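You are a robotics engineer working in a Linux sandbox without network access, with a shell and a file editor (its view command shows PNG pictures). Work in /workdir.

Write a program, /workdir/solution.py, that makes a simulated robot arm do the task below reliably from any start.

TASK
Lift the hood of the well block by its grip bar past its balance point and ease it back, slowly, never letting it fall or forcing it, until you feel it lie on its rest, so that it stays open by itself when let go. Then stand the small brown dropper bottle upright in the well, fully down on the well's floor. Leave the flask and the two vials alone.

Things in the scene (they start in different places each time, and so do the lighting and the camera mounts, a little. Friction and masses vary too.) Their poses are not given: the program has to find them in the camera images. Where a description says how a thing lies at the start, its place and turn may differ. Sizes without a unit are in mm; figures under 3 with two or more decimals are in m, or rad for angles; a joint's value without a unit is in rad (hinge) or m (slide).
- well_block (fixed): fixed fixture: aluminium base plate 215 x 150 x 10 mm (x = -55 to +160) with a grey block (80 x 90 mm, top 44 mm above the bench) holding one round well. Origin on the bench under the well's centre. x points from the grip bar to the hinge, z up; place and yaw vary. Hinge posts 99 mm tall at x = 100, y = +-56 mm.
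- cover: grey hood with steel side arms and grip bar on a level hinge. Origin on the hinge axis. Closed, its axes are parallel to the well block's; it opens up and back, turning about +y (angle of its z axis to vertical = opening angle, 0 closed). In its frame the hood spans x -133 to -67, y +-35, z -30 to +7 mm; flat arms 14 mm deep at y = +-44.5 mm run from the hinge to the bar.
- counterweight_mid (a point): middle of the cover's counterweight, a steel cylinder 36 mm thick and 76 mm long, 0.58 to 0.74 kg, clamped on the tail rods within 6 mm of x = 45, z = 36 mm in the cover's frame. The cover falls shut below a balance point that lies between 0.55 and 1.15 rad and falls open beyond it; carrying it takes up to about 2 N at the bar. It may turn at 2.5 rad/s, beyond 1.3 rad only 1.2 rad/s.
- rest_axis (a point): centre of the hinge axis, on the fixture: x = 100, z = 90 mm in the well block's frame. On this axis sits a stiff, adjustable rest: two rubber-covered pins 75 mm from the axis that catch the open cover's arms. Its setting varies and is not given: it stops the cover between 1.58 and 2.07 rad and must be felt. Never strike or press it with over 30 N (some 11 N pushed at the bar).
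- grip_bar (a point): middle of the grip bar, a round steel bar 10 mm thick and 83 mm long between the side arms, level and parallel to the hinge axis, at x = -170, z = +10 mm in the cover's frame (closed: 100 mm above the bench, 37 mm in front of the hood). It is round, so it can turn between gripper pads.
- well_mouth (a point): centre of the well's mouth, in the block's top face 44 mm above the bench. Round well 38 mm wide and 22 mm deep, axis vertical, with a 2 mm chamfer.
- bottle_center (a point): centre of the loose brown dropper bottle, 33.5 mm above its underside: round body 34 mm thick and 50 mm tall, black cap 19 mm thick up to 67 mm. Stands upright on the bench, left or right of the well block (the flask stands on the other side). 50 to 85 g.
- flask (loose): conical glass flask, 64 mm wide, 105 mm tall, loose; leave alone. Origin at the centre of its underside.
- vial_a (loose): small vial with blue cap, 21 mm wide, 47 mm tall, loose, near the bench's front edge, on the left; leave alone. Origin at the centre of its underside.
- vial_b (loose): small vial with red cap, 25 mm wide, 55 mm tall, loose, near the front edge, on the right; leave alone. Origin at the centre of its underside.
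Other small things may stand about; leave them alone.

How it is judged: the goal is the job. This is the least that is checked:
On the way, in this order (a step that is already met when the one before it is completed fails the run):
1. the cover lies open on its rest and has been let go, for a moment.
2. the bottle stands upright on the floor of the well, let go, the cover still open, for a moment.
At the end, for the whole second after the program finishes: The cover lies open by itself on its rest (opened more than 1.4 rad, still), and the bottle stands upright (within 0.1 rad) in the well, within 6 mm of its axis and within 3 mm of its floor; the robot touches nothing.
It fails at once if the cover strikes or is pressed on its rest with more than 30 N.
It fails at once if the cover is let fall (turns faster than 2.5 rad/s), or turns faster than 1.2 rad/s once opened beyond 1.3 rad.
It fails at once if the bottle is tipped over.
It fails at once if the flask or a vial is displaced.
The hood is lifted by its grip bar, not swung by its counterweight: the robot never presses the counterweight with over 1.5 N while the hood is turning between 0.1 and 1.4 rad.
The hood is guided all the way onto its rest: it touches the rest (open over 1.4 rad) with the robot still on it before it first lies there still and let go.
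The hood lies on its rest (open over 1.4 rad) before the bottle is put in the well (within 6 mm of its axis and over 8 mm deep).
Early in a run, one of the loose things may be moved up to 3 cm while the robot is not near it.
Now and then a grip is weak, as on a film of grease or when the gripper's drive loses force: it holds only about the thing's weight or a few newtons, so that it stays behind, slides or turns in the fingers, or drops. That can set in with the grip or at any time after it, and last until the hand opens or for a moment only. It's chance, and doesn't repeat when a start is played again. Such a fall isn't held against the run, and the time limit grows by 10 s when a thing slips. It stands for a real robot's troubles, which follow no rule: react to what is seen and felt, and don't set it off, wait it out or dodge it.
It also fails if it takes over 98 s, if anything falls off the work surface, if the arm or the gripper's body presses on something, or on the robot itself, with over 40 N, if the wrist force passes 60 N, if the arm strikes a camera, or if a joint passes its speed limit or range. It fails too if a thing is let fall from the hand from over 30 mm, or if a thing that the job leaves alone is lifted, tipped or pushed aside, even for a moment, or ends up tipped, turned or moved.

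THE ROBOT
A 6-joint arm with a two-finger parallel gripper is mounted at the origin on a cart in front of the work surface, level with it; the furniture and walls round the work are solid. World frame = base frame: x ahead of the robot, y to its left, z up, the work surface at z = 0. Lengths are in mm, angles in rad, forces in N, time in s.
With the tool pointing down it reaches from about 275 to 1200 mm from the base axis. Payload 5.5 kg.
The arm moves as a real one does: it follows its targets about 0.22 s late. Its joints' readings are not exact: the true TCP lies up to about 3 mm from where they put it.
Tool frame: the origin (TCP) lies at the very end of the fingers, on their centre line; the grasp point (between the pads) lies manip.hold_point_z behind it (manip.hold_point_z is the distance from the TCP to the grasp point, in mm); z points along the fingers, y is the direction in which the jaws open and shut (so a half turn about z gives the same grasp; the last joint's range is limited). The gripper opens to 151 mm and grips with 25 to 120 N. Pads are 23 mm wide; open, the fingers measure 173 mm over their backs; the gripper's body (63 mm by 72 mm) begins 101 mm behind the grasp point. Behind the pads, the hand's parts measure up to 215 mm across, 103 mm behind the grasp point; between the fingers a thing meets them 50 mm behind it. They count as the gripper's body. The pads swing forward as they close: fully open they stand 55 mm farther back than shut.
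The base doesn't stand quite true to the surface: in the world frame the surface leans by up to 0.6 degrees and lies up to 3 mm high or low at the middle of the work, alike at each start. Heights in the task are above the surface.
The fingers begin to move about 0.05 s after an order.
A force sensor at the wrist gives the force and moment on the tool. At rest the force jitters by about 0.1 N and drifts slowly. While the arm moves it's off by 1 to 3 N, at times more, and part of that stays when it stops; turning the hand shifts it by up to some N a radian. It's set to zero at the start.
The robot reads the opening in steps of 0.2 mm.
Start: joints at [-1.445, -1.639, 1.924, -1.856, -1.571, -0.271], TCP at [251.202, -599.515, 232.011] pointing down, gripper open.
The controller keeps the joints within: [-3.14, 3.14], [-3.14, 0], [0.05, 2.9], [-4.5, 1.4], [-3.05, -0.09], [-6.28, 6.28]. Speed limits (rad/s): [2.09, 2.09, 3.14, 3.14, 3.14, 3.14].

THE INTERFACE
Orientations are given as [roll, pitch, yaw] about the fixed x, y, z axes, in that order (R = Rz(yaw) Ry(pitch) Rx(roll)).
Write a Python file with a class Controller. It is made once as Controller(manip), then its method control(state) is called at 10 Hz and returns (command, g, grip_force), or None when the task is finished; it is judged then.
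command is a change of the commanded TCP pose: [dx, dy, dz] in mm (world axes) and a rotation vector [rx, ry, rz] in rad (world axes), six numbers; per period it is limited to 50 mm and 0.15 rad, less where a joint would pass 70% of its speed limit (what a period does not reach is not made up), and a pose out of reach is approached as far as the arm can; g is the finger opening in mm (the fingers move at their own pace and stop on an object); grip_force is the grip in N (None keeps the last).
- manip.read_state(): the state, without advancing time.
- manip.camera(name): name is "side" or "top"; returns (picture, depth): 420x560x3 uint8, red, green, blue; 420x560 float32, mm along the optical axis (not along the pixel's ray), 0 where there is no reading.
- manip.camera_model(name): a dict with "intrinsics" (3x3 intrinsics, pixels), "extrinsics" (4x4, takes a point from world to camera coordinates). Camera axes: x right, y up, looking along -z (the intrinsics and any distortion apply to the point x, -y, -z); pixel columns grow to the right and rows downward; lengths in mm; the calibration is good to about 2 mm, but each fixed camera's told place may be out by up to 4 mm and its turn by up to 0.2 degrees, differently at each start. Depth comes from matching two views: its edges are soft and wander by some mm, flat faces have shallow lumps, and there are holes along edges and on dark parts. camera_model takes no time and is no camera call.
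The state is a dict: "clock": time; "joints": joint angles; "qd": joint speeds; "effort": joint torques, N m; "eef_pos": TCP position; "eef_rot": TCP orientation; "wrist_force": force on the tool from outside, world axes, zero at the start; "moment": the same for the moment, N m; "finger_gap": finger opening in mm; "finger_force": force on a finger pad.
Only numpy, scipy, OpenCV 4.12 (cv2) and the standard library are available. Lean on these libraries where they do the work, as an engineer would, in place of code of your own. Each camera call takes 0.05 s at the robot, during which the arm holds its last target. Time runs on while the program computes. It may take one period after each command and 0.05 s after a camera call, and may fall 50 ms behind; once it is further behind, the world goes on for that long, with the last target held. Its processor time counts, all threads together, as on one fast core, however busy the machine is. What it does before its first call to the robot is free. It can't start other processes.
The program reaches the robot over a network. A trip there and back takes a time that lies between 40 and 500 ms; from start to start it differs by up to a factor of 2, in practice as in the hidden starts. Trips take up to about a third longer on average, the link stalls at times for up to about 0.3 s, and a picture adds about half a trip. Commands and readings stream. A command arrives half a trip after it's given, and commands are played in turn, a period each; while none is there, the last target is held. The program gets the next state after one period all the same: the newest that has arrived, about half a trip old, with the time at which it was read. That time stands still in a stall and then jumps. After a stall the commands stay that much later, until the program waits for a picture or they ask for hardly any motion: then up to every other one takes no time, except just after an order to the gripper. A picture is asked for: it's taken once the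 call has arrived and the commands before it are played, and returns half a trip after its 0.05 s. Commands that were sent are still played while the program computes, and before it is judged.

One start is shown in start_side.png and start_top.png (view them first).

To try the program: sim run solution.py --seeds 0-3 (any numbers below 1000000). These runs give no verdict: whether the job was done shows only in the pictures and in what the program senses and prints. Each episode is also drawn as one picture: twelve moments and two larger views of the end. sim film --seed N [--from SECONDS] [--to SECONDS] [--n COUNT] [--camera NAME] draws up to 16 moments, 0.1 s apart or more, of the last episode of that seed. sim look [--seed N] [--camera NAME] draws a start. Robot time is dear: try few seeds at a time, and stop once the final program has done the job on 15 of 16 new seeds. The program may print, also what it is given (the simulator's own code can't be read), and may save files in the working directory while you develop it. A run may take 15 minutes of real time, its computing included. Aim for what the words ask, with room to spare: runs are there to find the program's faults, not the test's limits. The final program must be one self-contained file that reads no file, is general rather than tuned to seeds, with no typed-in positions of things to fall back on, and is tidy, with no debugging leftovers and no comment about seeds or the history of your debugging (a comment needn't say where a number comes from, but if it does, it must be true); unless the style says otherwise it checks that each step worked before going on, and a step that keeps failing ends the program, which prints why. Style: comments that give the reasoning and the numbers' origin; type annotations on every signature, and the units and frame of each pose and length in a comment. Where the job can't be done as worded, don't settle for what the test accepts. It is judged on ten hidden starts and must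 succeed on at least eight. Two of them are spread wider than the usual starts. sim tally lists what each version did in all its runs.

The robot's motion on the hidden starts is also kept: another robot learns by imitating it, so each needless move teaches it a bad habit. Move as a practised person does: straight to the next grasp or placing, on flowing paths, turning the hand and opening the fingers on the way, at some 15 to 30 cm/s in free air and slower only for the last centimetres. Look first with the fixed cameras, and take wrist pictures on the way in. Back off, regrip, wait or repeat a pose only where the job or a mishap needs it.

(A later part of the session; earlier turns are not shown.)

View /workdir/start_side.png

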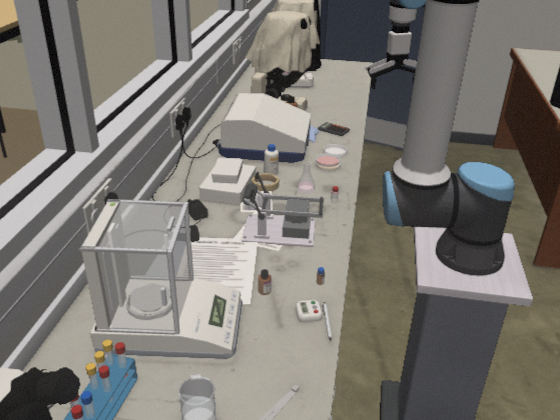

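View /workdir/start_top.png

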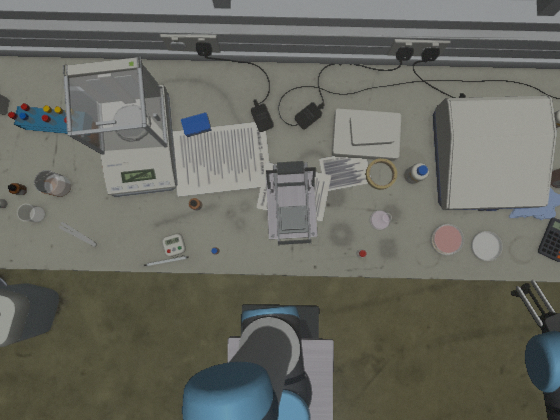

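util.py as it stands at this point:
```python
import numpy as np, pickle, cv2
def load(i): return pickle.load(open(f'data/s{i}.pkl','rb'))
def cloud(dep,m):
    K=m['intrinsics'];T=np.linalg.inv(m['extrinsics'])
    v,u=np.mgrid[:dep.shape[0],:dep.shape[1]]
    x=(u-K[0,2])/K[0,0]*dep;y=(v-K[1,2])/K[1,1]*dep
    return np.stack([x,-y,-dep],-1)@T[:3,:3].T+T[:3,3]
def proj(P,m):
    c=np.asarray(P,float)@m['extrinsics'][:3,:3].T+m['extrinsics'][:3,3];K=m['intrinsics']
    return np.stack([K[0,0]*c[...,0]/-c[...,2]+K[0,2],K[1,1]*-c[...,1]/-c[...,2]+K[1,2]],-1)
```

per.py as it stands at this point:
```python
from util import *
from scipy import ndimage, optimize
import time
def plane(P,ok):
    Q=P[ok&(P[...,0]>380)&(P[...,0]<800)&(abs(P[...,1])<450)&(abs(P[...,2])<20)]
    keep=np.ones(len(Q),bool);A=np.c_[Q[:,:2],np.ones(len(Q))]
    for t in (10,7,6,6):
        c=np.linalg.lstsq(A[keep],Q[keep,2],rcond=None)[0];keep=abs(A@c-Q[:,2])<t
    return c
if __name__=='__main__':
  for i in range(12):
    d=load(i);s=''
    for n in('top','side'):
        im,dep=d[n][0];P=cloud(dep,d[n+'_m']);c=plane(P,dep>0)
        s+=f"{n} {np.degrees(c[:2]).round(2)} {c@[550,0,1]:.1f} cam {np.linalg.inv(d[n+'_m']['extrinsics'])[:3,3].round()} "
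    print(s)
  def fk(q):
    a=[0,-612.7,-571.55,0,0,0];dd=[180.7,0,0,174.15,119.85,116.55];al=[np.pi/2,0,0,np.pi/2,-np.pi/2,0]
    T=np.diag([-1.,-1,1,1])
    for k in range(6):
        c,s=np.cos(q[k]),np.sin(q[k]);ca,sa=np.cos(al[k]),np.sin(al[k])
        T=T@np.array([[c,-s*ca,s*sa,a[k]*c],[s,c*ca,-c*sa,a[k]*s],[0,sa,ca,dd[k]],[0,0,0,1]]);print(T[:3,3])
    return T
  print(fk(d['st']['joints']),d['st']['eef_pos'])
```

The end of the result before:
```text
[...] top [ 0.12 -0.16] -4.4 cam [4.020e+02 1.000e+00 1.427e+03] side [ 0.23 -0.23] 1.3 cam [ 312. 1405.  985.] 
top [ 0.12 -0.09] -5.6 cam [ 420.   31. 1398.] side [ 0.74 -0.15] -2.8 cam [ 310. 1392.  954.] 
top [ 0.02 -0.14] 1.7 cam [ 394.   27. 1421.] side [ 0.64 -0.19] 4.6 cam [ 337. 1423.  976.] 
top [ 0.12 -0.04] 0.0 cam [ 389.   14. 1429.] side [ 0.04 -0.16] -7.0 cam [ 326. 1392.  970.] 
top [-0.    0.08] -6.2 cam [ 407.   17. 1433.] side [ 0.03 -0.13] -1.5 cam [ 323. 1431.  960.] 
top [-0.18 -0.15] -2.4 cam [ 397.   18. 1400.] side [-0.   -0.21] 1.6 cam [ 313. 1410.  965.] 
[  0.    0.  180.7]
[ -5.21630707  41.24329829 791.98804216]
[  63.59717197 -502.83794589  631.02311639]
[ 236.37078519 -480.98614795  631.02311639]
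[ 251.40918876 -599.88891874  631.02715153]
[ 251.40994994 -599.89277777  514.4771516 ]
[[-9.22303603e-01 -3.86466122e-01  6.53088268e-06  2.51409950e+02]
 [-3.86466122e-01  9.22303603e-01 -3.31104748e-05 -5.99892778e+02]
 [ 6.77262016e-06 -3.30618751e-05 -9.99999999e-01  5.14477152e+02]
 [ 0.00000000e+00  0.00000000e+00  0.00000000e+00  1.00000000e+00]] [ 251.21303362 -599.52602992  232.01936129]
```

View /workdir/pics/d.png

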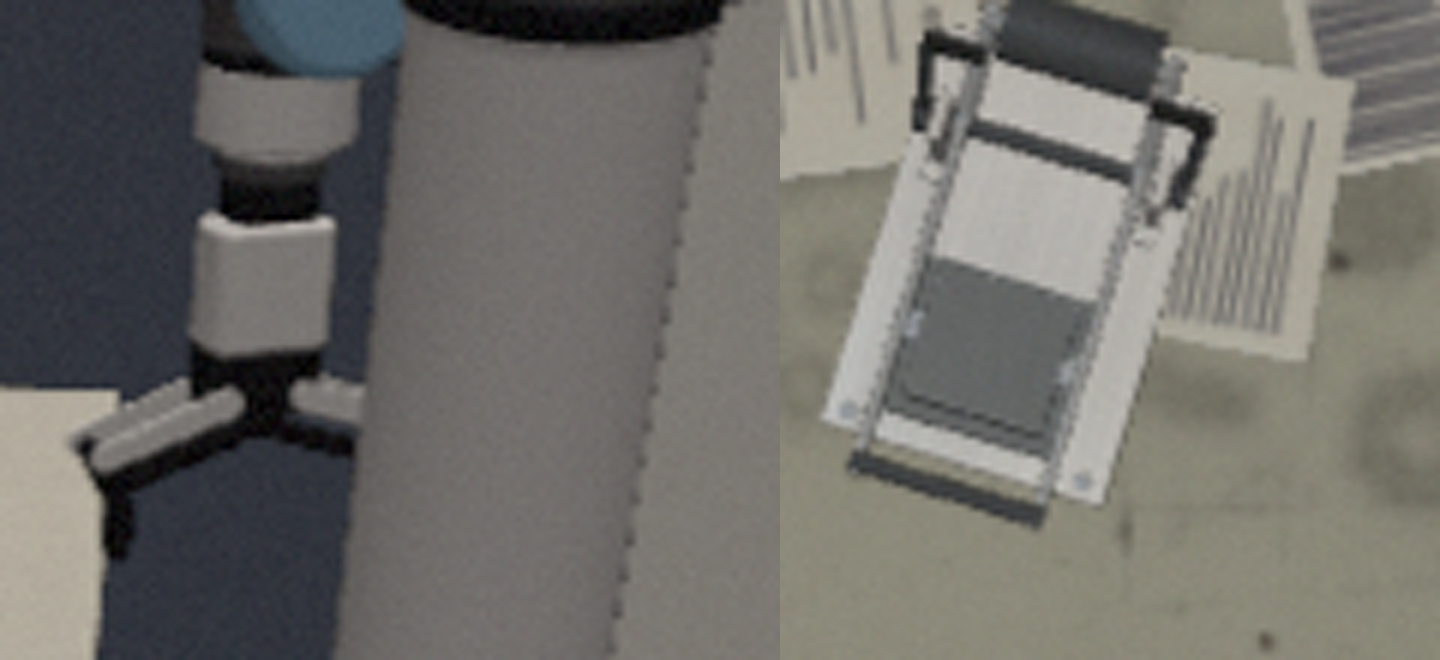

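```bash
cd /workdir; cat > per2.py <<'E'
from util import *
from per import plane
from scipy import ndimage, optimize
import time
CELL=4.;X0,X1,Y0,Y1=300,900,-520,520
def hmap(P,ok,c):
    Q=P[ok];h=Q[:,2]-Q[:,:2]@c[:2]-c[2]
    i=((Q[:,0]-X0)/CELL).round().astype(int);j=((Q[:,1]-Y0)/CELL).round().astype(int)
    H=np.zeros((int((X1-X0)/CELL),int((Y1-Y0)/CELL)),'f4')
    k=(i>=0)&(j>=0)&(i<H.shape[0])&(j<H.shape[1])
    np.maximum.at(H,(i[k],j[k]),h[k]);return H
TOPS=[(-55,160,-75,75,10),(-40,40,-45,45,44),(-70,100,-47,-42,97),(-70,100,42,47,97),(-75,-65,-42,42,100),(-33,33,-35,35,97),(88,112,-62,-45,99),(88,112,45,62,99),(127,163,-38,38,140)]
def coarse(H):
    g=np.arange(-34,35)*CELL;gx,gy=np.meshgrid(g,g,indexing='ij');best=(-1,)
    Hs=cv2.GaussianBlur(np.clip(H,0,160),(0,0),1)
    for yaw in np.arange(-.9,.91,.05):
        c,s=np.cos(yaw),np.sin(yaw);x=c*gx+s*gy+45;y=-s*gx+c*gy
        T=np.zeros(x.shape,'f4')
        for a,b,e,f,h in TOPS:T[(x>=a)&(x<=b)&(y>=e)&(y<=f)]=h
        r=cv2.matchTemplate(Hs,cv2.GaussianBlur(T,(0,0),1),cv2.TM_CCOEFF_NORMED)
        _,m,_,(j,i)=cv2.minMaxLoc(r)
        if m>best[0]:best=(m,X0+(i+34)*CELL-45*c,Y0+(j+34)*CELL-45*s,yaw)
    return best
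def tow(p,L):
    c,s=np.cos(p[2]),np.sin(p[2]);return L@np.array([[c,s,0],[-s,c,0],[0,0,1]])+[p[0],p[1],0]
def rect(im,m,p,z,sc=3):
    x,y=np.meshgrid(np.arange(190,-100,-1/sc),np.arange(90,-90,-1/sc),indexing='ij')
    uv=proj(tow(p,np.stack([x,y,0*x+z],-1)),m).astype('f4')
    return cv2.remap(im,uv[...,0],uv[...,1],cv2.INTER_CUBIC)
# edges: start, end, in the block frame; dark lines handled separately
def seg(a,b,n): return np.linspace(a,b,n)
def fine(im,m,p0):
    g=cv2.GaussianBlur(np.log(im.astype('f4').mean(2)+10),(0,0),.6)
    def samp(p,L):
        uv=proj(tow(p,L),m);return ndimage.map_coordinates(g,[uv[...,1],uv[...,0]],order=1)
    ex,ey=np.array([1.,0,0]),np.array([0,1.,0])
    E=[(seg([-70,-36,100],[-70,36,100],20),ex,5),(seg([100,-34,90],[100,34,90],20),ex,5),
       (seg([-50,75,10],[80,75,10],30),ey,0),(seg([-50,-75,10],[80,-75,10],30),ey,0),
       (seg([45,44.5,97],[88,44.5,97],12),ey,2.5),(seg([45,-44.5,97],[88,-44.5,97],12),ey,2.5),
       (seg([-55,52,10],[-55,72,10],6),ex,0),(seg([-55,-52,10],[-55,-72,10],6),ex,0)]
    def cost(v):
        p=[v[0],v[1],v[2]/100];t=0
        for L,n,w in E:
            if w: d=(samp(p,L+n*(w+2.5))+samp(p,L-n*(w+2.5)))/2-samp(p,L);t+=np.sqrt(np.abs(d)+.01).sum()*np.sign(d.mean())
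            else: d=samp(p,L+n*2)-samp(p,L-n*2);t+=np.sqrt(np.abs(d)+.01).sum()
        return -t
    v0=np.array([p0[0],p0[1],p0[2]*100]);res=[]
    for dy in(-3,0,3):
      for dx in (-3,3):
        v=v0+[dx,dy,0];r=optimize.minimize(cost,v,method='Nelder-Mead',options=dict(initial_simplex=v+np.vstack([[0,0,0],np.eye(3)*2]),xatol=.05,fatol=.01));res.append((r.fun,*r.x))
    res.sort();return np.array([res[0][1],res[0][2],res[0][3]/100]),res
if __name__=='__main__':
  o=[];ps=[]
  for i in range(12):
    d=load(i);m=d['top_m']
    for k in (0,1):
        im,dep=d['top'][k];t=time.time();P=cloud(dep,m);c=plane(P,dep>0);H=hmap(P,dep>0,c);b=coarse(H);t1=time.time();p,res=fine(im,m,b[1:])
        print(i,np.round(b,2),p.round(3),np.round([r[0] for r in res],1),round(t1-t,2),round(time.time()-t1,2))
    ps.append(p)
    o.append([rect(im,m,p,z) for z in (10,97)])
  np.save('ps.npy',ps)
  avg=[np.mean([a[k] for a in o],0) for k in (0,1)]
  out=[]
  for a in avg+[o[0][1],o[1][1]][:1]:
    a=np.clip(a[...,::-1]*1.4,0,255).astype('u1').copy()
    for x in (-70,-55,-33,33,100,160):cv2.line(a,(0,(190-x)*3),(40,(190-x)*3),(0,0,255));cv2.line(a,(260,(190-x)*3),(280,(190-x)*3),(0,0,255))
    for y in (-75,-44.5,-35,0,35,44.5,75):
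        for x in (-62,60,0):cv2.line(a,(int((90-y)*3),(190-x)*3-12),(int((90-y)*3),(190-x)*3+12),(0,0,255))
    out.append(a)
  cv2.imwrite('pics/d.png',np.hstack(out))
E
python3 per2.py
```

View /workdir/pics/d.png

```text
0 [ 9.1000e-01  5.1301e+02  4.1300e+01 -3.0000e-01] [ 5.11865e+02  4.03110e+01 -2.97000e-01] [-70.9 -70.9 -70.9 -70.9 -70.9 -70.9] 0.13 0.31
0 [ 9.2000e-01  5.1301e+02  4.1300e+01 -3.0000e-01] [ 5.11846e+02  4.03180e+01 -2.97000e-01] [-70.9 -70.9 -70.9 -70.9 -70.9 -70.9] 0.1 0.3
1 [8.9000e-01 5.1640e+02 1.5687e+02 2.5000e-01] [5.16129e+02 1.53690e+02 2.97000e-01] [-55.7 -55.7 -55.7 -53.7 -53.3 -53.3] 0.11 0.36
1 [9.0000e-01 5.1640e+02 1.6087e+02 2.5000e-01] [5.16116e+02 1.53655e+02 2.96000e-01] [-55.7 -55.7 -55.7 -55.7 -55.5 -53.5] 0.1 0.38
2 [ 9.100e-01  5.444e+02 -4.887e+01 -2.500e-01] [ 5.44315e+02 -4.64840e+01 -2.59000e-01] [-58.  -58.  -58.  -58.  -58.  -57.9] 0.09 0.56
2 [ 9.000e-01  5.444e+02 -4.887e+01 -2.500e-01] [ 5.44304e+02 -4.64830e+01 -2.59000e-01] [-58.2 -58.2 -58.2 -58.2 -58.2 -58.2] 0.09 0.49
3 [9.1000e-01 5.5506e+02 1.7750e+01 5.0000e-02] [5.5753e+02 1.7367e+01 8.0000e-02] [-58.6 -58.6 -58.3 -58.2 -58.2 -58.2] 0.1 0.35
3 [9.1000e-01 5.5506e+02 2.1750e+01 5.0000e-02] [5.57526e+02 1.73300e+01 8.00000e-02] [-58.6 -58.3 -58.2 -58.2 -58.2 -58.2] 0.1 0.32
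4 [ 9.0000e-01  5.6440e+02  1.1913e+02 -2.5000e-01] [ 5.63694e+02  1.18926e+02 -2.67000e-01] [-59.4 -59.4 -59.4 -59.4 -59.4 -59.4] 0.1 0.37
4 [ 9.1000e-01  5.6440e+02  1.1913e+02 -2.5000e-01] [ 5.63803e+02  1.19952e+02 -2.54000e-01] [-59.3 -59.3 -59.3 -59.3 -59.3 -59.3] 0.09 0.34
5 [ 9.1000e-01  5.1701e+02  2.1300e+01 -3.0000e-01] [ 5.17733e+02  1.91130e+01 -2.97000e-01] [-57.9 -57.9 -57.9 -57.9 -57.3 -57.3] 0.1 0.37
5 [ 9.0000e-01  5.1701e+02  1.7300e+01 -3.0000e-01] [ 5.17675e+02  1.91000e+01 -2.96000e-01] [-57.6 -57.6 -57.6 -57.6 -57.6 -57.6] 0.09 0.41
6 [ 9.0000e-01  5.0306e+02 -9.7500e+00 -5.0000e-02] [ 5.05613e+02 -9.60200e+00 -7.70000e-02] [-53.  -53.  -51.6 -51.6 -51.6 -51.5] 0.09 0.47
6 [ 9.1000e-01  5.0306e+02 -9.7500e+00 -5.0000e-02] [ 5.05813e+02 -9.53500e+00 -7.50000e-02] [-52.7 -51.7 -51.7 -51.7 -51.6 -51.4] 0.09 0.39
7 [ 8.9000e-01  5.5590e+02  1.4094e+02 -2.0000e-01] [ 5.51748e+02  1.38157e+02 -1.68000e-01] [-62.4 -62.4 -62.4 -62.4 -62.4 -62.4] 0.09 0.44
7 [ 9.1000e-01  5.5551e+02  1.3872e+02 -1.5000e-01] [ 5.51758e+02  1.38136e+02 -1.68000e-01] [-62.4 -62.4 -62.4 -62.4 -62.4 -62.4] 0.1 0.37
8 [ 8.9000e-01  5.6351e+02  1.3472e+02 -1.5000e-01] [ 5.65612e+02  1.34584e+02 -1.65000e-01] [-63.  -63.  -63.  -63.  -63.  -58.7] 0.09 0.41
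8 [ 9.0000e-01  5.6351e+02  1.3472e+02 -1.5000e-01] [ 5.65626e+02  1.34608e+02 -1.65000e-01] [-63.3 -63.3 -63.3 -63.2 -63.2 -58.7] 0.09 0.36
9 [ 8.900e-01  5.564e+02  4.313e+01 -2.500e-01] [ 5.5536e+02  4.2358e+01 -2.4500e-01] [-58.4 -58.4 -58.4 -55.7 -55.6 -54.7] 0.1 0.59
9 [ 9.100e-01  5.564e+02  4.313e+01 -2.500e-01] [ 5.55347e+02  4.21660e+01 -2.46000e-01] [-58.5 -58.5 -58.5 -55.1 -54.6 -54.5] 0.12 0.45
10 [ 9.100e-01  4.959e+02 -3.906e+01 -2.000e-01] [ 4.95865e+02 -3.58380e+01 -2.11000e-01] [-58.9 -58.9 -58.9 -58.9 -58.9 -58.9] 0.11 0.49
10 [ 9.100e-01  4.959e+02 -3.906e+01 -2.000e-01] [ 4.95842e+02 -3.58540e+01 -2.11000e-01] [-58.8 -58.8 -58.8 -58.8 -58.8 -58.8] 0.12 0.45
11 [ 9.1000e-01  4.8901e+02  1.0930e+02 -3.0000e-01] [ 4.85594e+02  1.03972e+02 -2.87000e-01] [-61.1 -61.  -60.5 -51.5 -51.5 -51.4] 0.12 0.45
11 [ 9.1000e-01  4.8901e+02  1.0930e+02 -3.0000e-01] [ 4.85985e+02  1.03910e+02 -2.90000e-01] [-60.8 -60.8 -60.8 -51.4 -51.4 -51.4] 0.08 0.38
```

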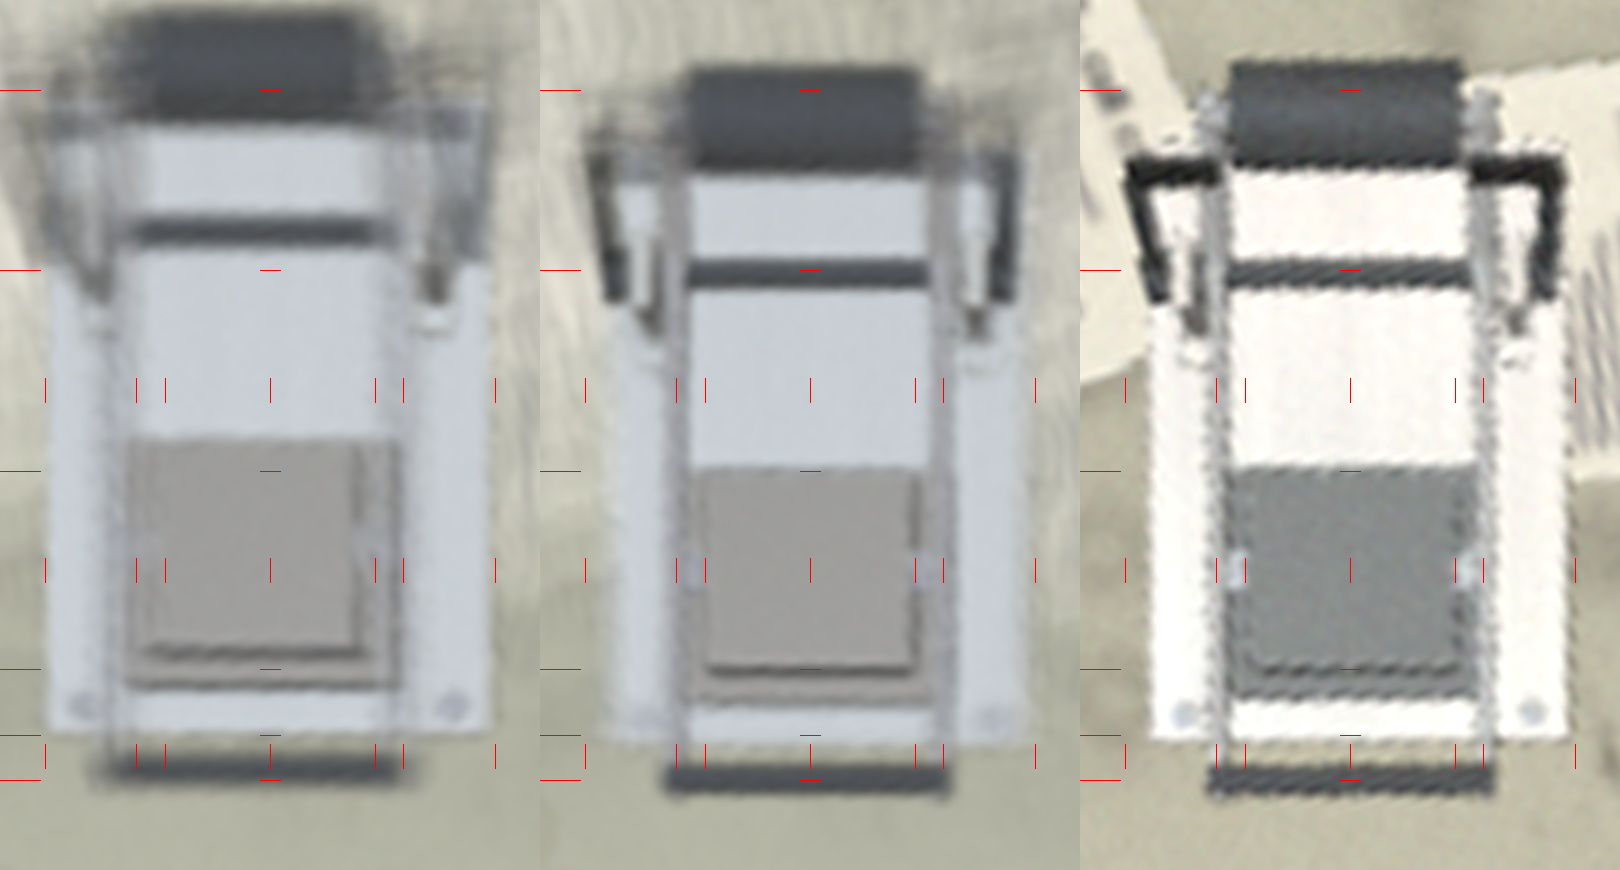

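```bash
cd /workdir; cat > exp1.py <<'E'
import numpy as np, pickle, cv2
from scipy.spatial.transform import Rotation as Rot
SEED=0
P=[511.85,40.3,-0.297]
class Controller:
    def __init__(s,m):
        s.m=m;s.st=m.read_state();s.p=s.st['eef_pos'].copy();s.R=Rot.from_euler('xyz',s.st['eef_rot']);s.g=150;s.f=25;s.log=[];s.tag='';s.pics={}
        s.gen=s.run()
    def control(s,st):
        s.st=st;s.log.append(dict(st,cmd=s.p.copy(),g=s.g,tag=s.tag))
        if len(s.log)%10==0: pickle.dump((s.log,s.pics),open('data/log.pkl','wb'))
        r=next(s.gen,None)
        if r is None: pickle.dump((s.log,s.pics),open('data/log.pkl','wb'))
        return r
    def step(s,p=None,R=None):
        p=s.p if p is None else p;R=s.R if R is None else R
        c=np.r_[p-s.p,(R*s.R.inv()).as_rotvec()];s.p=p.copy();s.R=R;return c,s.g,s.f
    def move(s,p,R,T):
        p0,R0=s.p,s.R;w=(R*R0.inv()).as_rotvec();n=int(T*10)
        for i in range(1,n+1):
            u=i/n;u=u**3*(10-15*u+6*u*u);yield s.step(p0+(p-p0)*u,Rot.from_rotvec(w*u)*R0)
    def wait(s,n):
        for _ in range(n):yield s.step()
    def pic(s,k):
        s.pics[k]={n:(s.m.camera(n),s.m.camera_model(n)) for n in('top','side')}
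    def run(s):
        B=Rot.from_euler('z',P[2]);o=np.array([P[0],P[1],-1.]);W=lambda *l:o+B.apply(l)
        R=Rot.from_euler('xyz',[np.pi,0,P[2]-np.pi/2])
        def bar(t,dx=0):return W(100-170*np.cos(t)+10*np.sin(t)+dx,0,90+170*np.sin(t)+10*np.cos(t)-18)
        s.g=36;s.tag='go'
        yield from s.move(bar(0)+[0,0,80],R,4)
        yield from s.move(bar(0),R,1.5)
        s.tag='wait';yield from s.wait(6)
        s.tag='close'
        for g in np.arange(24,4,-1):
            s.g=g;yield s.step()
        s.g=0;yield from s.wait(6)
        s.pic('grip')
        s.tag='shift'
        for d in (1,0,-1,0):
            yield from s.move(bar(0,d),R,.2);yield from s.wait(6)
        s.tag='arc'
        for t in np.linspace(0,1,50):
            u=t*t*(3-2*t);yield s.step(bar(1.4*u))
        s.tag='wait';yield from s.wait(6)
        s.tag='loosen'
        for g in np.arange(10,31,2):
            s.g=g;yield s.step(bar(1.4,-(g-10)/4))
        yield from s.wait(8)
        s.tag='ease'
        for t in np.arange(1.4,2.15,.015):
            yield s.step(bar(t,-5))
            if s.st['finger_force']<.05 and t>1.6 and all(l['finger_force']<.05 for l in s.log[-3:]):break
        s.tag='wait';yield from s.wait(10);s.pic('rest')
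        s.tag='up';yield from s.move(s.p+[0,0,50],R,1)
        yield from s.move(W(-10,0,300),R,1.5)
        s.g=34
        yield from s.move(W(0,0,80),R,2);yield from s.wait(5);s.pic('well')
        s.g=0;s.tag='touch'
        yield from s.move(W(-30,0,54),R,1.5);yield from s.wait(8)
        f0=s.st['wrist_force'][2]
        while s.st['wrist_force'][2]-f0<2 and s.p[2]>35: yield s.step(s.p-[0,0,.2])
        yield from s.wait(10)
        yield from s.move(W(-30,0,80),R,1);yield from s.wait(5)
E
cat > show.py <<'E'
import pickle,sys,numpy as np
log,pics=pickle.load(open(sys.argv[1],'rb'));np.set_printoptions(precision=2,suppress=True,linewidth=200,floatmode='fixed')
for l in log:
    if len(sys.argv)>2 and l['tag'] not in sys.argv[2:]:continue
    print(f"{l['clock']:.2f} {l['tag']:6s}",l['cmd'],l['eef_pos']-l['cmd'],'F',l['wrist_force'],'M',l['moment'],f"g {l['g']:.0f} {l['finger_gap']:.1f} ff {l['finger_force']:.2f}")
E
sim run exp1.py --seeds 0-0; python3 show.py data/log.pkl | sed -n '30,260p' | tr -s ' '
```

```text
seed 0: stopped at 15.15 s: the force at the wrist passed 60 N (15.15 s)
  peaks (forces smoothed over 0.04 s; joint_speed as a share of its limit): {'wrist_N': 60.54, 'joint_speed': 0.32}
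seed 0 drawn, picture: /workdir/pics/film_13_0.png
1 run
2.85 go [419.42 -26.12 170.35] [-22.98 -84.93 9.12] F [ 0.72 -0.66 0.57] M [ 0.06 -0.02 -0.01] g 36 35.9 ff 0.00
2.95 go [424.86 -7.57 168.35] [-21.13 -78.03 8.39] F [0.87 0.25 0.40] M [ 0.05 -0.00 -0.00] g 36 35.9 ff 0.00
3.04 go [429.63 8.67 166.60] [-19.68 -72.44 7.78] F [0.20 0.06 0.84] M [ 0.07 -0.01 0.01] g 36 35.9 ff 0.00
3.15 go [433.69 22.54 165.11] [-17.03 -62.59 6.74] F [ 0.68 0.38 -0.39] M [ 0.07 -0.01 0.00] g 36 35.9 ff 0.00
3.25 go [437.07 34.04 163.88] [-14.84 -54.36 5.86] F [ 0.52 -0.05 0.23] M [ 0.08 -0.02 -0.00] g 36 35.9 ff 0.00
3.34 go [439.76 43.21 162.89] [-13.00 -47.39 5.12] F [ 0.55 -0.54 -0.44] M [ 0.05 0.00 -0.00] g 36 35.9 ff 0.00
3.44 go [441.81 50.19 162.14] [-10.72 -38.94 4.22] F [0.27 0.15 0.52] M [ 0.06 -0.01 -0.01] g 36 35.9 ff 0.00
3.52 go [443.26 55.13 161.61] [ -9.09 -32.80 3.54] F [ 0.87 0.21 -0.60] M [ 0.07 -0.01 0.01] g 36 35.9 ff 0.00
3.64 go [444.19 58.30 161.27] [ -6.44 -23.16 2.51] F [-0.06 0.06 -0.90] M [ 0.07 -0.02 -0.01] g 36 35.9 ff 0.00
3.75 go [444.69 60.02 161.08] [ -4.39 -15.71 1.70] F [ 0.41 0.19 -0.32] M [ 0.07 -0.03 -0.00] g 36 35.9 ff 0.00
3.85 go [444.89 60.69 161.01] [ -2.82 -10.09 1.10] F [ 0.71 -0.01 0.08] M [ 0.06 -0.00 0.00] g 36 35.9 ff 0.00
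3.93 go [444.91 60.79 161.00] [-1.80 -6.40 0.70] F [ 0.04 0.31 -0.53] M [ 0.04 -0.00 -0.01] g 36 35.9 ff 0.00
4.03 go [444.91 60.79 160.79] [-0.95 -3.35 0.57] F [0.14 0.21 0.14] M [ 0.04 0.00 -0.00] g 36 35.9 ff 0.00
4.13 go [444.91 60.79 159.46] [-0.45 -1.59 1.76] F [ 0.46 -0.64 -0.03] M [ 0.02 -0.00 -0.01] g 36 35.9 ff 0.00
4.24 go [444.91 60.79 156.37] [-0.18 -0.66 4.68] F [ 0.44 -0.22 0.13] M [0.01 0.00 0.00] g 36 35.9 ff 0.00
4.35 go [444.91 60.79 151.25] [-0.03 -0.27 9.42] F [ 0.35 -0.36 -0.13] M [-0.01 0.02 0.00] g 36 35.9 ff 0.00
4.44 go [444.91 60.79 144.21] [ 0.02 -0.13 15.43] F [ 0.41 -0.25 0.07] M [-0.00 0.01 -0.00] g 36 35.9 ff 0.00
4.54 go [444.91 60.79 135.60] [ 0.08 -0.09 21.64] F [0.54 0.09 0.16] M [-0.01 -0.00 0.01] g 36 35.9 ff 0.00
4.64 go [444.91 60.79 125.99] [ 0.13 -0.06 27.24] F [ 0.67 -0.18 0.27] M [0.00 0.01 0.00] g 36 35.9 ff 0.00
4.73 go [444.91 60.79 116.01] [ 0.16 -0.05 31.96] F [ 0.61 -0.43 0.64] M [0.00 0.01 0.00] g 36 35.9 ff 0.00
4.85 go [444.91 60.79 106.40] [ 0.20 -0.06 32.94] F [ 0.44 -0.65 -0.03] M [-0.01 0.02 -0.00] g 36 35.9 ff 0.00
4.92 go [444.91 60.79 97.79] [ 0.22 -0.06 35.11] F [ 0.53 -0.02 0.50] M [ 0.01 0.01 -0.00] g 36 35.9 ff 0.00
5.05 go [444.91 60.79 90.75] [ 0.21 -0.06 30.54] F [ 0.33 -0.41 -0.11] M [-0.01 0.00 0.00] g 36 35.9 ff 0.00
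5.13 go [444.91 60.79 85.63] [ 0.20 -0.05 27.86] F [-0.39 -0.41 -0.83] M [-0.00 0.01 0.00] g 36 35.9 ff 0.00
5.24 go [444.91 60.79 82.54] [ 0.14 -0.05 21.40] F [ 0.61 -0.74 -0.03] M [-0.01 0.00 0.01] g 36 35.9 ff 0.00
5.35 go [444.91 60.79 81.21] [ 0.08 -0.03 14.52] F [ 0.44 -0.08 0.24] M [-0.00 -0.00 -0.02] g 36 35.9 ff 0.00
5.44 go [444.91 60.79 81.00] [ 0.03 -0.02 9.25] F [ 0.18 -0.25 -0.06] M [-0.01 0.02 0.00] g 36 35.9 ff 0.00
5.54 wait [444.91 60.79 81.00] [-0.04 -0.00 4.95] F [ 0.37 -0.17 -0.09] M [ 0.00 -0.00 0.00] g 36 35.9 ff 0.00
5.64 wait [444.91 60.79 81.00] [-0.04 0.00 2.41] F [ 0.07 -0.14 -0.20] M [ 0.01 0.02 -0.01] g 36 35.9 ff 0.00
5.75 wait [444.91 60.79 81.00] [-0.04 -0.00 0.97] F [ 0.48 -0.33 -0.02] M [-0.01 -0.00 -0.00] g 36 35.9 ff 0.00
5.83 wait [444.91 60.79 81.00] [-0.02 -0.00 0.48] F [ 0.40 -0.16 -0.15] M [0.00 0.02 0.01] g 36 35.9 ff 0.00
5.95 wait [444.91 60.79 81.00] [-0.01 0.01 0.17] F [ 0.52 -0.18 0.00] M [-0.00 0.01 0.01] g 36 35.9 ff 0.00
6.05 wait [444.91 60.79 81.00] [-0.00 0.00 0.07] F [ 0.36 -0.18 0.04] M [0.00 0.01 0.02] g 36 35.9 ff 0.00
6.14 close [444.91 60.79 81.00] [ 0.01 -0.00 0.04] F [ 0.38 -0.10 -0.02] M [-0.01 0.00 0.01] g 24 35.9 ff 0.00
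6.25 close [444.91 60.79 81.00] [ 0.01 -0.01 0.03] F [ 0.38 -0.10 -0.02] M [-0.00 -0.01 -0.01] g 23 35.3 ff 0.00
6.35 close [444.91 60.79 81.00] [ 0.00 -0.01 0.01] F [ 0.45 -0.05 -0.01] M [ 0.02 0.01 -0.01] g 22 23.8 ff 0.00
6.45 close [444.91 60.79 81.00] [ 0.01 -0.01 0.01] F [ 0.40 -0.08 -0.06] M [-0.02 -0.00 0.01] g 21 22.7 ff 0.00
6.53 close [444.91 60.79 81.00] [ 0.00 -0.00 0.00] F [ 0.43 -0.13 0.04] M [ 0.00 0.00 -0.00] g 20 22.1 ff 0.00
6.64 close [444.91 60.79 81.00] [ 0.01 -0.01 0.01] F [ 0.46 -0.14 0.04] M [ 0.00 -0.01 -0.01] g 19 20.9 ff 0.00
6.73 close [444.91 60.79 81.00] [ 0.01 -0.01 0.01] F [ 0.49 -0.12 0.04] M [ 0.01 -0.01 0.01] g 18 20.0 ff 0.00
6.84 close [444.91 60.79 81.00] [ 0.00 -0.01 0.00] F [ 0.36 -0.06 -0.11] M [-0.01 0.02 -0.00] g 17 19.0 ff 0.00
6.94 close [444.91 60.79 81.00] [ 0.00 -0.01 0.00] F [ 0.41 -0.07 -0.10] M [0.01 0.01 0.01] g 16 18.0 ff 0.00
7.05 close [444.91 60.79 81.00] [ 0.00 -0.00 0.01] F [ 0.45 -0.13 0.01] M [0.01 0.01 0.01] g 15 16.5 ff 0.00
7.13 close [444.91 60.79 81.00] [ 0.01 -0.01 0.01] F [ 0.34 -0.08 -0.05] M [-0.00 0.00 0.00] g 14 15.9 ff 0.00
7.24 close [444.91 60.79 81.00] [ 0.01 -0.01 0.01] F [ 0.48 -0.06 -0.06] M [-0.00 0.01 -0.01] g 13 15.0 ff 0.00
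7.35 close [444.91 60.79 81.00] [ 0.01 -0.01 0.01] F [0.49 0.05 0.05] M [ 0.00 -0.01 -0.01] g 12 13.6 ff 0.00
7.44 close [444.91 60.79 81.00] [-0.01 -0.00 0.01] F [ 0.00 -0.01 0.13] M [ 0.04 0.15 -0.00] g 11 13.1 ff 0.18
7.55 close [444.91 60.79 81.00] [-0.28 0.08 -0.11] F [-6.97 1.95 5.23] M [ 0.79 2.95 -0.02] g 10 11.7 ff 4.00
7.65 close [444.91 60.79 81.00] [-0.56 0.18 -0.23] F [-11.12 2.82 7.94] M [ 1.17 4.48 -0.02] g 9 10.8 ff 6.07
7.73 close [444.91 60.79 81.00] [-0.82 0.27 -0.34] F [-11.32 3.05 9.42] M [ 1.16 4.59 -0.02] g 8 10.2 ff 6.14
7.84 close [444.91 60.79 81.00] [-1.03 0.33 -0.39] F [-15.15 3.92 12.93] M [ 1.53 6.06 -0.04] g 7 9.4 ff 9.60
7.94 close [444.91 60.79 81.00] [-1.02 0.33 -0.32] F [-16.86 4.33 15.72] M [ 1.63 6.72 -0.03] g 6 8.6 ff 18.99
8.04 close [444.91 60.79 81.00] [-1.02 0.33 -0.29] F [-17.77 4.45 17.12] M [ 1.71 7.05 -0.05] g 5 8.3 ff 24.20
8.15 close [444.91 60.79 81.00] [-1.02 0.32 -0.28] F [-17.68 4.46 17.13] M [ 1.69 7.06 -0.05] g 0 8.3 ff 24.20
8.23 close [444.91 60.79 81.00] [-1.02 0.32 -0.29] F [-17.60 4.39 17.15] M [ 1.69 7.04 -0.04] g 0 8.3 ff 24.20
8.34 close [444.91 60.79 81.00] [-1.02 0.33 -0.29] F [-17.73 4.45 17.24] M [ 1.70 7.05 -0.06] g 0 8.3 ff 24.21
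8.45 close [444.91 60.79 81.00] [-1.02 0.33 -0.29] F [-17.64 4.45 17.21] M [ 1.71 7.04 -0.05] g 0 8.3 ff 24.21
8.55 close [444.91 60.79 81.00] [-1.02 0.32 -0.28] F [-17.75 4.39 17.07] M [ 1.71 7.05 -0.05] g 0 8.3 ff 24.21
8.64 close [444.91 60.79 81.00] [-1.02 0.33 -0.29] F [-17.75 4.34 17.08] M [ 1.71 7.05 -0.04] g 0 8.3 ff 24.21
9.22 shift [445.39 60.64 81.00] [-1.49 0.48 -0.28] F [-17.70 4.31 17.20] M [ 1.70 7.04 -0.04] g 0 8.3 ff 24.21
9.33 shift [445.87 60.49 81.00] [-1.97 0.62 -0.28] F [-18.09 4.51 17.43] M [ 1.72 7.19 -0.06] g 0 8.3 ff 24.29
9.43 shift [445.87 60.49 81.00] [-1.91 0.60 -0.31] F [-20.45 5.01 19.78] M [ 1.92 8.07 -0.04] g 0 8.3 ff 24.74
9.52 shift [445.87 60.49 81.00] [-1.81 0.57 -0.35] F [-24.49 5.79 23.62] M [ 2.27 9.64 -0.05] g 0 8.3 ff 25.42
9.63 shift [445.87 60.49 81.00] [-1.73 0.52 -0.39] F [-28.05 6.53 27.36] M [ 2.54 11.06 -0.06] g 0 8.3 ff 26.04
9.72 shift [445.87 60.49 81.00] [-1.69 0.51 -0.40] F [-29.47 6.66 28.74] M [ 2.61 11.55 -0.08] g 0 8.3 ff 26.26
9.82 shift [445.87 60.49 81.00] [-1.68 0.51 -0.41] F [-30.09 6.70 29.34] M [ 2.66 11.82 -0.07] g 0 8.3 ff 26.39
9.93 shift [445.87 60.49 81.00] [-1.67 0.50 -0.41] F [-30.29 6.78 29.65] M [ 2.67 11.94 -0.07] g 0 8.3 ff 26.44
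10.03 shift [445.39 60.64 81.00] [-1.19 0.36 -0.42] F [-30.57 6.82 29.69] M [ 2.67 12.00 -0.07] g 0 8.3 ff 26.46
10.12 shift [444.91 60.79 81.00] [-0.70 0.20 -0.41] F [-30.53 6.76 29.95] M [ 2.67 12.01 -0.08] g 0 8.3 ff 26.47
10.23 shift [444.91 60.79 81.00] [-0.74 0.23 -0.41] F [-28.99 6.44 28.33] M [ 2.52 11.40 -0.07] g 0 8.3 ff 26.04
10.33 shift [444.91 60.79 81.00] [-0.85 0.26 -0.38] F [-24.88 5.50 24.26] M [ 2.21 9.85 -0.07] g 0 8.3 ff 25.37
10.43 shift [444.91 60.79 81.00] [-0.92 0.29 -0.32] F [-21.30 4.76 20.75] M [ 1.92 8.46 -0.05] g 0 8.3 ff 24.78
10.52 shift [444.91 60.79 81.00] [-0.98 0.31 -0.31] F [-19.46 4.52 18.72] M [ 1.78 7.70 -0.05] g 0 8.3 ff 24.47
10.63 shift [444.91 60.79 81.00] [-1.00 0.32 -0.30] F [-18.33 4.24 17.71] M [ 1.72 7.28 -0.04] g 0 8.3 ff 24.30
10.73 shift [444.91 60.79 81.00] [-1.02 0.33 -0.30] F [-18.02 4.24 17.19] M [ 1.71 7.14 -0.05] g 0 8.3 ff 24.24
10.83 shift [444.44 60.93 81.00] [-0.54 0.18 -0.28] F [-17.88 4.22 17.23] M [ 1.70 7.08 -0.05] g 0 8.3 ff 24.22
10.93 shift [443.96 61.08 81.00] [-0.05 0.03 -0.28] F [-17.83 4.27 17.09] M [ 1.68 7.06 -0.06] g 0 8.3 ff 24.21
11.03 shift [443.96 61.08 81.00] [-0.09 0.04 -0.27] F [-16.54 3.94 16.05] M [ 1.58 6.57 -0.04] g 0 8.3 ff 24.23
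11.12 shift [443.96 61.08 81.00] [-0.19 0.07 -0.23] F [-13.06 3.00 12.64] M [ 1.26 5.22 -0.05] g 0 8.1 ff 24.31
11.22 shift [443.96 61.08 81.00] [-0.27 0.10 -0.16] F [-9.29 2.20 8.96] M [ 0.93 3.79 -0.04] g 0 8.1 ff 24.41
11.33 shift [443.96 61.08 81.00] [-0.34 0.12 -0.14] F [-7.39 1.71 6.83] M [ 0.74 2.99 -0.03] g 0 8.1 ff 24.46
11.43 shift [443.96 61.08 81.00] [-0.37 0.13 -0.14] F [-6.50 1.53 6.09] M [ 0.68 2.68 -0.02] g 0 8.1 ff 24.48
11.52 shift [443.96 61.08 81.00] [-0.37 0.13 -0.13] F [-6.19 1.52 5.77] M [ 0.66 2.55 -0.04] g 0 8.1 ff 24.49
11.63 shift [444.44 60.93 81.00] [-0.86 0.27 -0.13] F [-6.08 1.42 5.69] M [ 0.67 2.48 -0.01] g 0 8.1 ff 24.50
11.73 shift [444.91 60.79 81.00] [-1.33 0.42 -0.12] F [-5.87 1.49 5.50] M [ 0.66 2.43 -0.01] g 0 8.1 ff 24.50
11.82 shift [444.91 60.79 81.00] [-1.30 0.41 -0.13] F [-7.05 1.68 6.43] M [ 0.74 2.85 -0.03] g 0 8.1 ff 24.68
11.93 shift [444.91 60.79 81.00] [-1.19 0.36 -0.18] F [-11.12 2.66 10.69] M [ 1.09 4.49 -0.04] g 0 8.1 ff 25.31
12.03 shift [444.91 60.79 81.00] [-1.10 0.33 -0.22] F [-14.97 3.34 14.38] M [ 1.40 5.94 -0.04] g 0 8.1 ff 25.91
12.12 shift [444.91 60.79 81.00] [-1.07 0.32 -0.25] F [-16.61 3.79 16.13] M [ 1.51 6.61 -0.05] g 0 8.1 ff 26.18
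12.23 shift [444.91 60.79 81.00] [-1.03 0.30 -0.25] F [-17.78 4.04 17.23] M [ 1.59 7.02 -0.06] g 0 8.1 ff 26.36
12.31 shift [444.91 60.79 81.00] [-1.03 0.31 -0.27] F [-18.18 3.99 17.51] M [ 1.59 7.15 -0.05] g 0 8.1 ff 26.41
12.43 arc [444.91 60.79 81.00] [-1.03 0.30 -0.26] F [-18.27 4.12 17.56] M [ 1.59 7.22 -0.06] g 0 8.1 ff 26.44
12.53 arc [444.93 60.78 81.29] [-1.04 0.31 -0.56] F [-18.43 4.05 17.73] M [ 1.60 7.27 -0.04] g 0 8.1 ff 26.45
12.62 arc [444.98 60.76 82.16] [-1.09 0.32 -1.42] F [-18.40 4.05 17.84] M [ 1.61 7.27 -0.07] g 0 8.1 ff 26.46
12.72 arc [445.08 60.74 83.57] [-1.18 0.36 -2.80] F [-17.63 3.96 16.41] M [ 1.54 6.97 -0.04] g 0 8.1 ff 26.21
12.83 arc [445.22 60.69 85.50] [-1.37 0.41 -4.60] F [-13.75 3.10 8.98] M [ 1.24 5.49 -0.05] g 0 8.1 ff 25.10
12.92 arc [445.44 60.63 87.92] [-1.74 0.52 -6.82] F [-8.23 1.82 -1.77] M [ 0.82 3.34 -0.02] g 0 7.9 ff 24.74
13.03 arc [445.74 60.53 90.81] [-2.01 0.60 -8.65] F [-7.89 1.88 -1.39] M [ 0.85 3.28 -0.03] g 0 7.9 ff 24.73
13.12 arc [446.14 60.41 94.14] [ -2.32 0.69 -10.57] F [-8.24 2.08 -1.27] M [ 0.89 3.36 -0.03] g 0 7.9 ff 24.74
13.22 arc [446.68 60.25 97.88] [ -2.73 0.82 -12.48] F [-8.47 2.06 -1.45] M [ 0.93 3.47 -0.03] g 0 7.9 ff 24.74
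13.32 arc [447.36 60.04 102.01] [ -3.16 0.95 -13.91] F [-8.58 1.92 -1.33] M [ 0.96 3.61 -0.03] g 0 7.9 ff 24.79
13.43 arc [448.21 59.78 106.48] [ -3.69 1.12 -15.41] F [-9.17 2.78 -1.06] M [ 1.02 3.81 -0.02] g 0 7.9 ff 24.80
13.53 arc [449.25 59.46 111.27] [ -4.26 1.31 -16.50] F [-9.95 3.22 -1.28] M [ 1.12 4.04 -0.02] g 0 7.9 ff 24.82
13.63 arc [450.51 59.07 116.34] [ -4.96 1.53 -17.76] F [-10.65 2.85 -0.94] M [ 1.19 4.28 -0.04] g 0 7.9 ff 24.83
13.72 arc [452.01 58.61 121.67] [ -5.80 1.79 -19.25] F [-11.47 3.41 -0.29] M [ 1.36 4.53 -0.03] g 0 7.9 ff 24.85
13.82 arc [453.76 58.08 127.20] [ -6.68 2.08 -20.29] F [-12.23 3.42 0.44] M [ 1.46 4.82 -0.03] g 0 7.9 ff 24.86
13.93 arc [455.77 57.46 132.90] [ -7.63 2.37 -21.18] F [-13.08 3.53 1.13] M [ 1.61 5.17 -0.05] g 0 7.9 ff 24.86
14.02 arc [458.07 56.76 138.74] [ -8.77 2.76 -22.38] F [-14.23 4.45 1.86] M [ 1.78 5.56 -0.04] g 0 7.9 ff 24.89
14.12 arc [460.66 55.97 144.67] [ -9.87 3.11 -23.00] F [-15.56 5.06 3.21] M [ 2.04 6.25 -0.04] g 0 7.9 ff 25.03
14.22 arc [463.54 55.08 150.65] [-10.89 3.44 -23.04] F [-16.94 6.00 4.03] M [ 2.27 6.81 -0.05] g 0 7.9 ff 25.07
14.32 arc [466.73 54.11 156.65] [-12.07 3.82 -23.37] F [-19.45 6.73 5.87] M [ 2.59 7.71 -0.06] g 0 7.9 ff 25.31
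```

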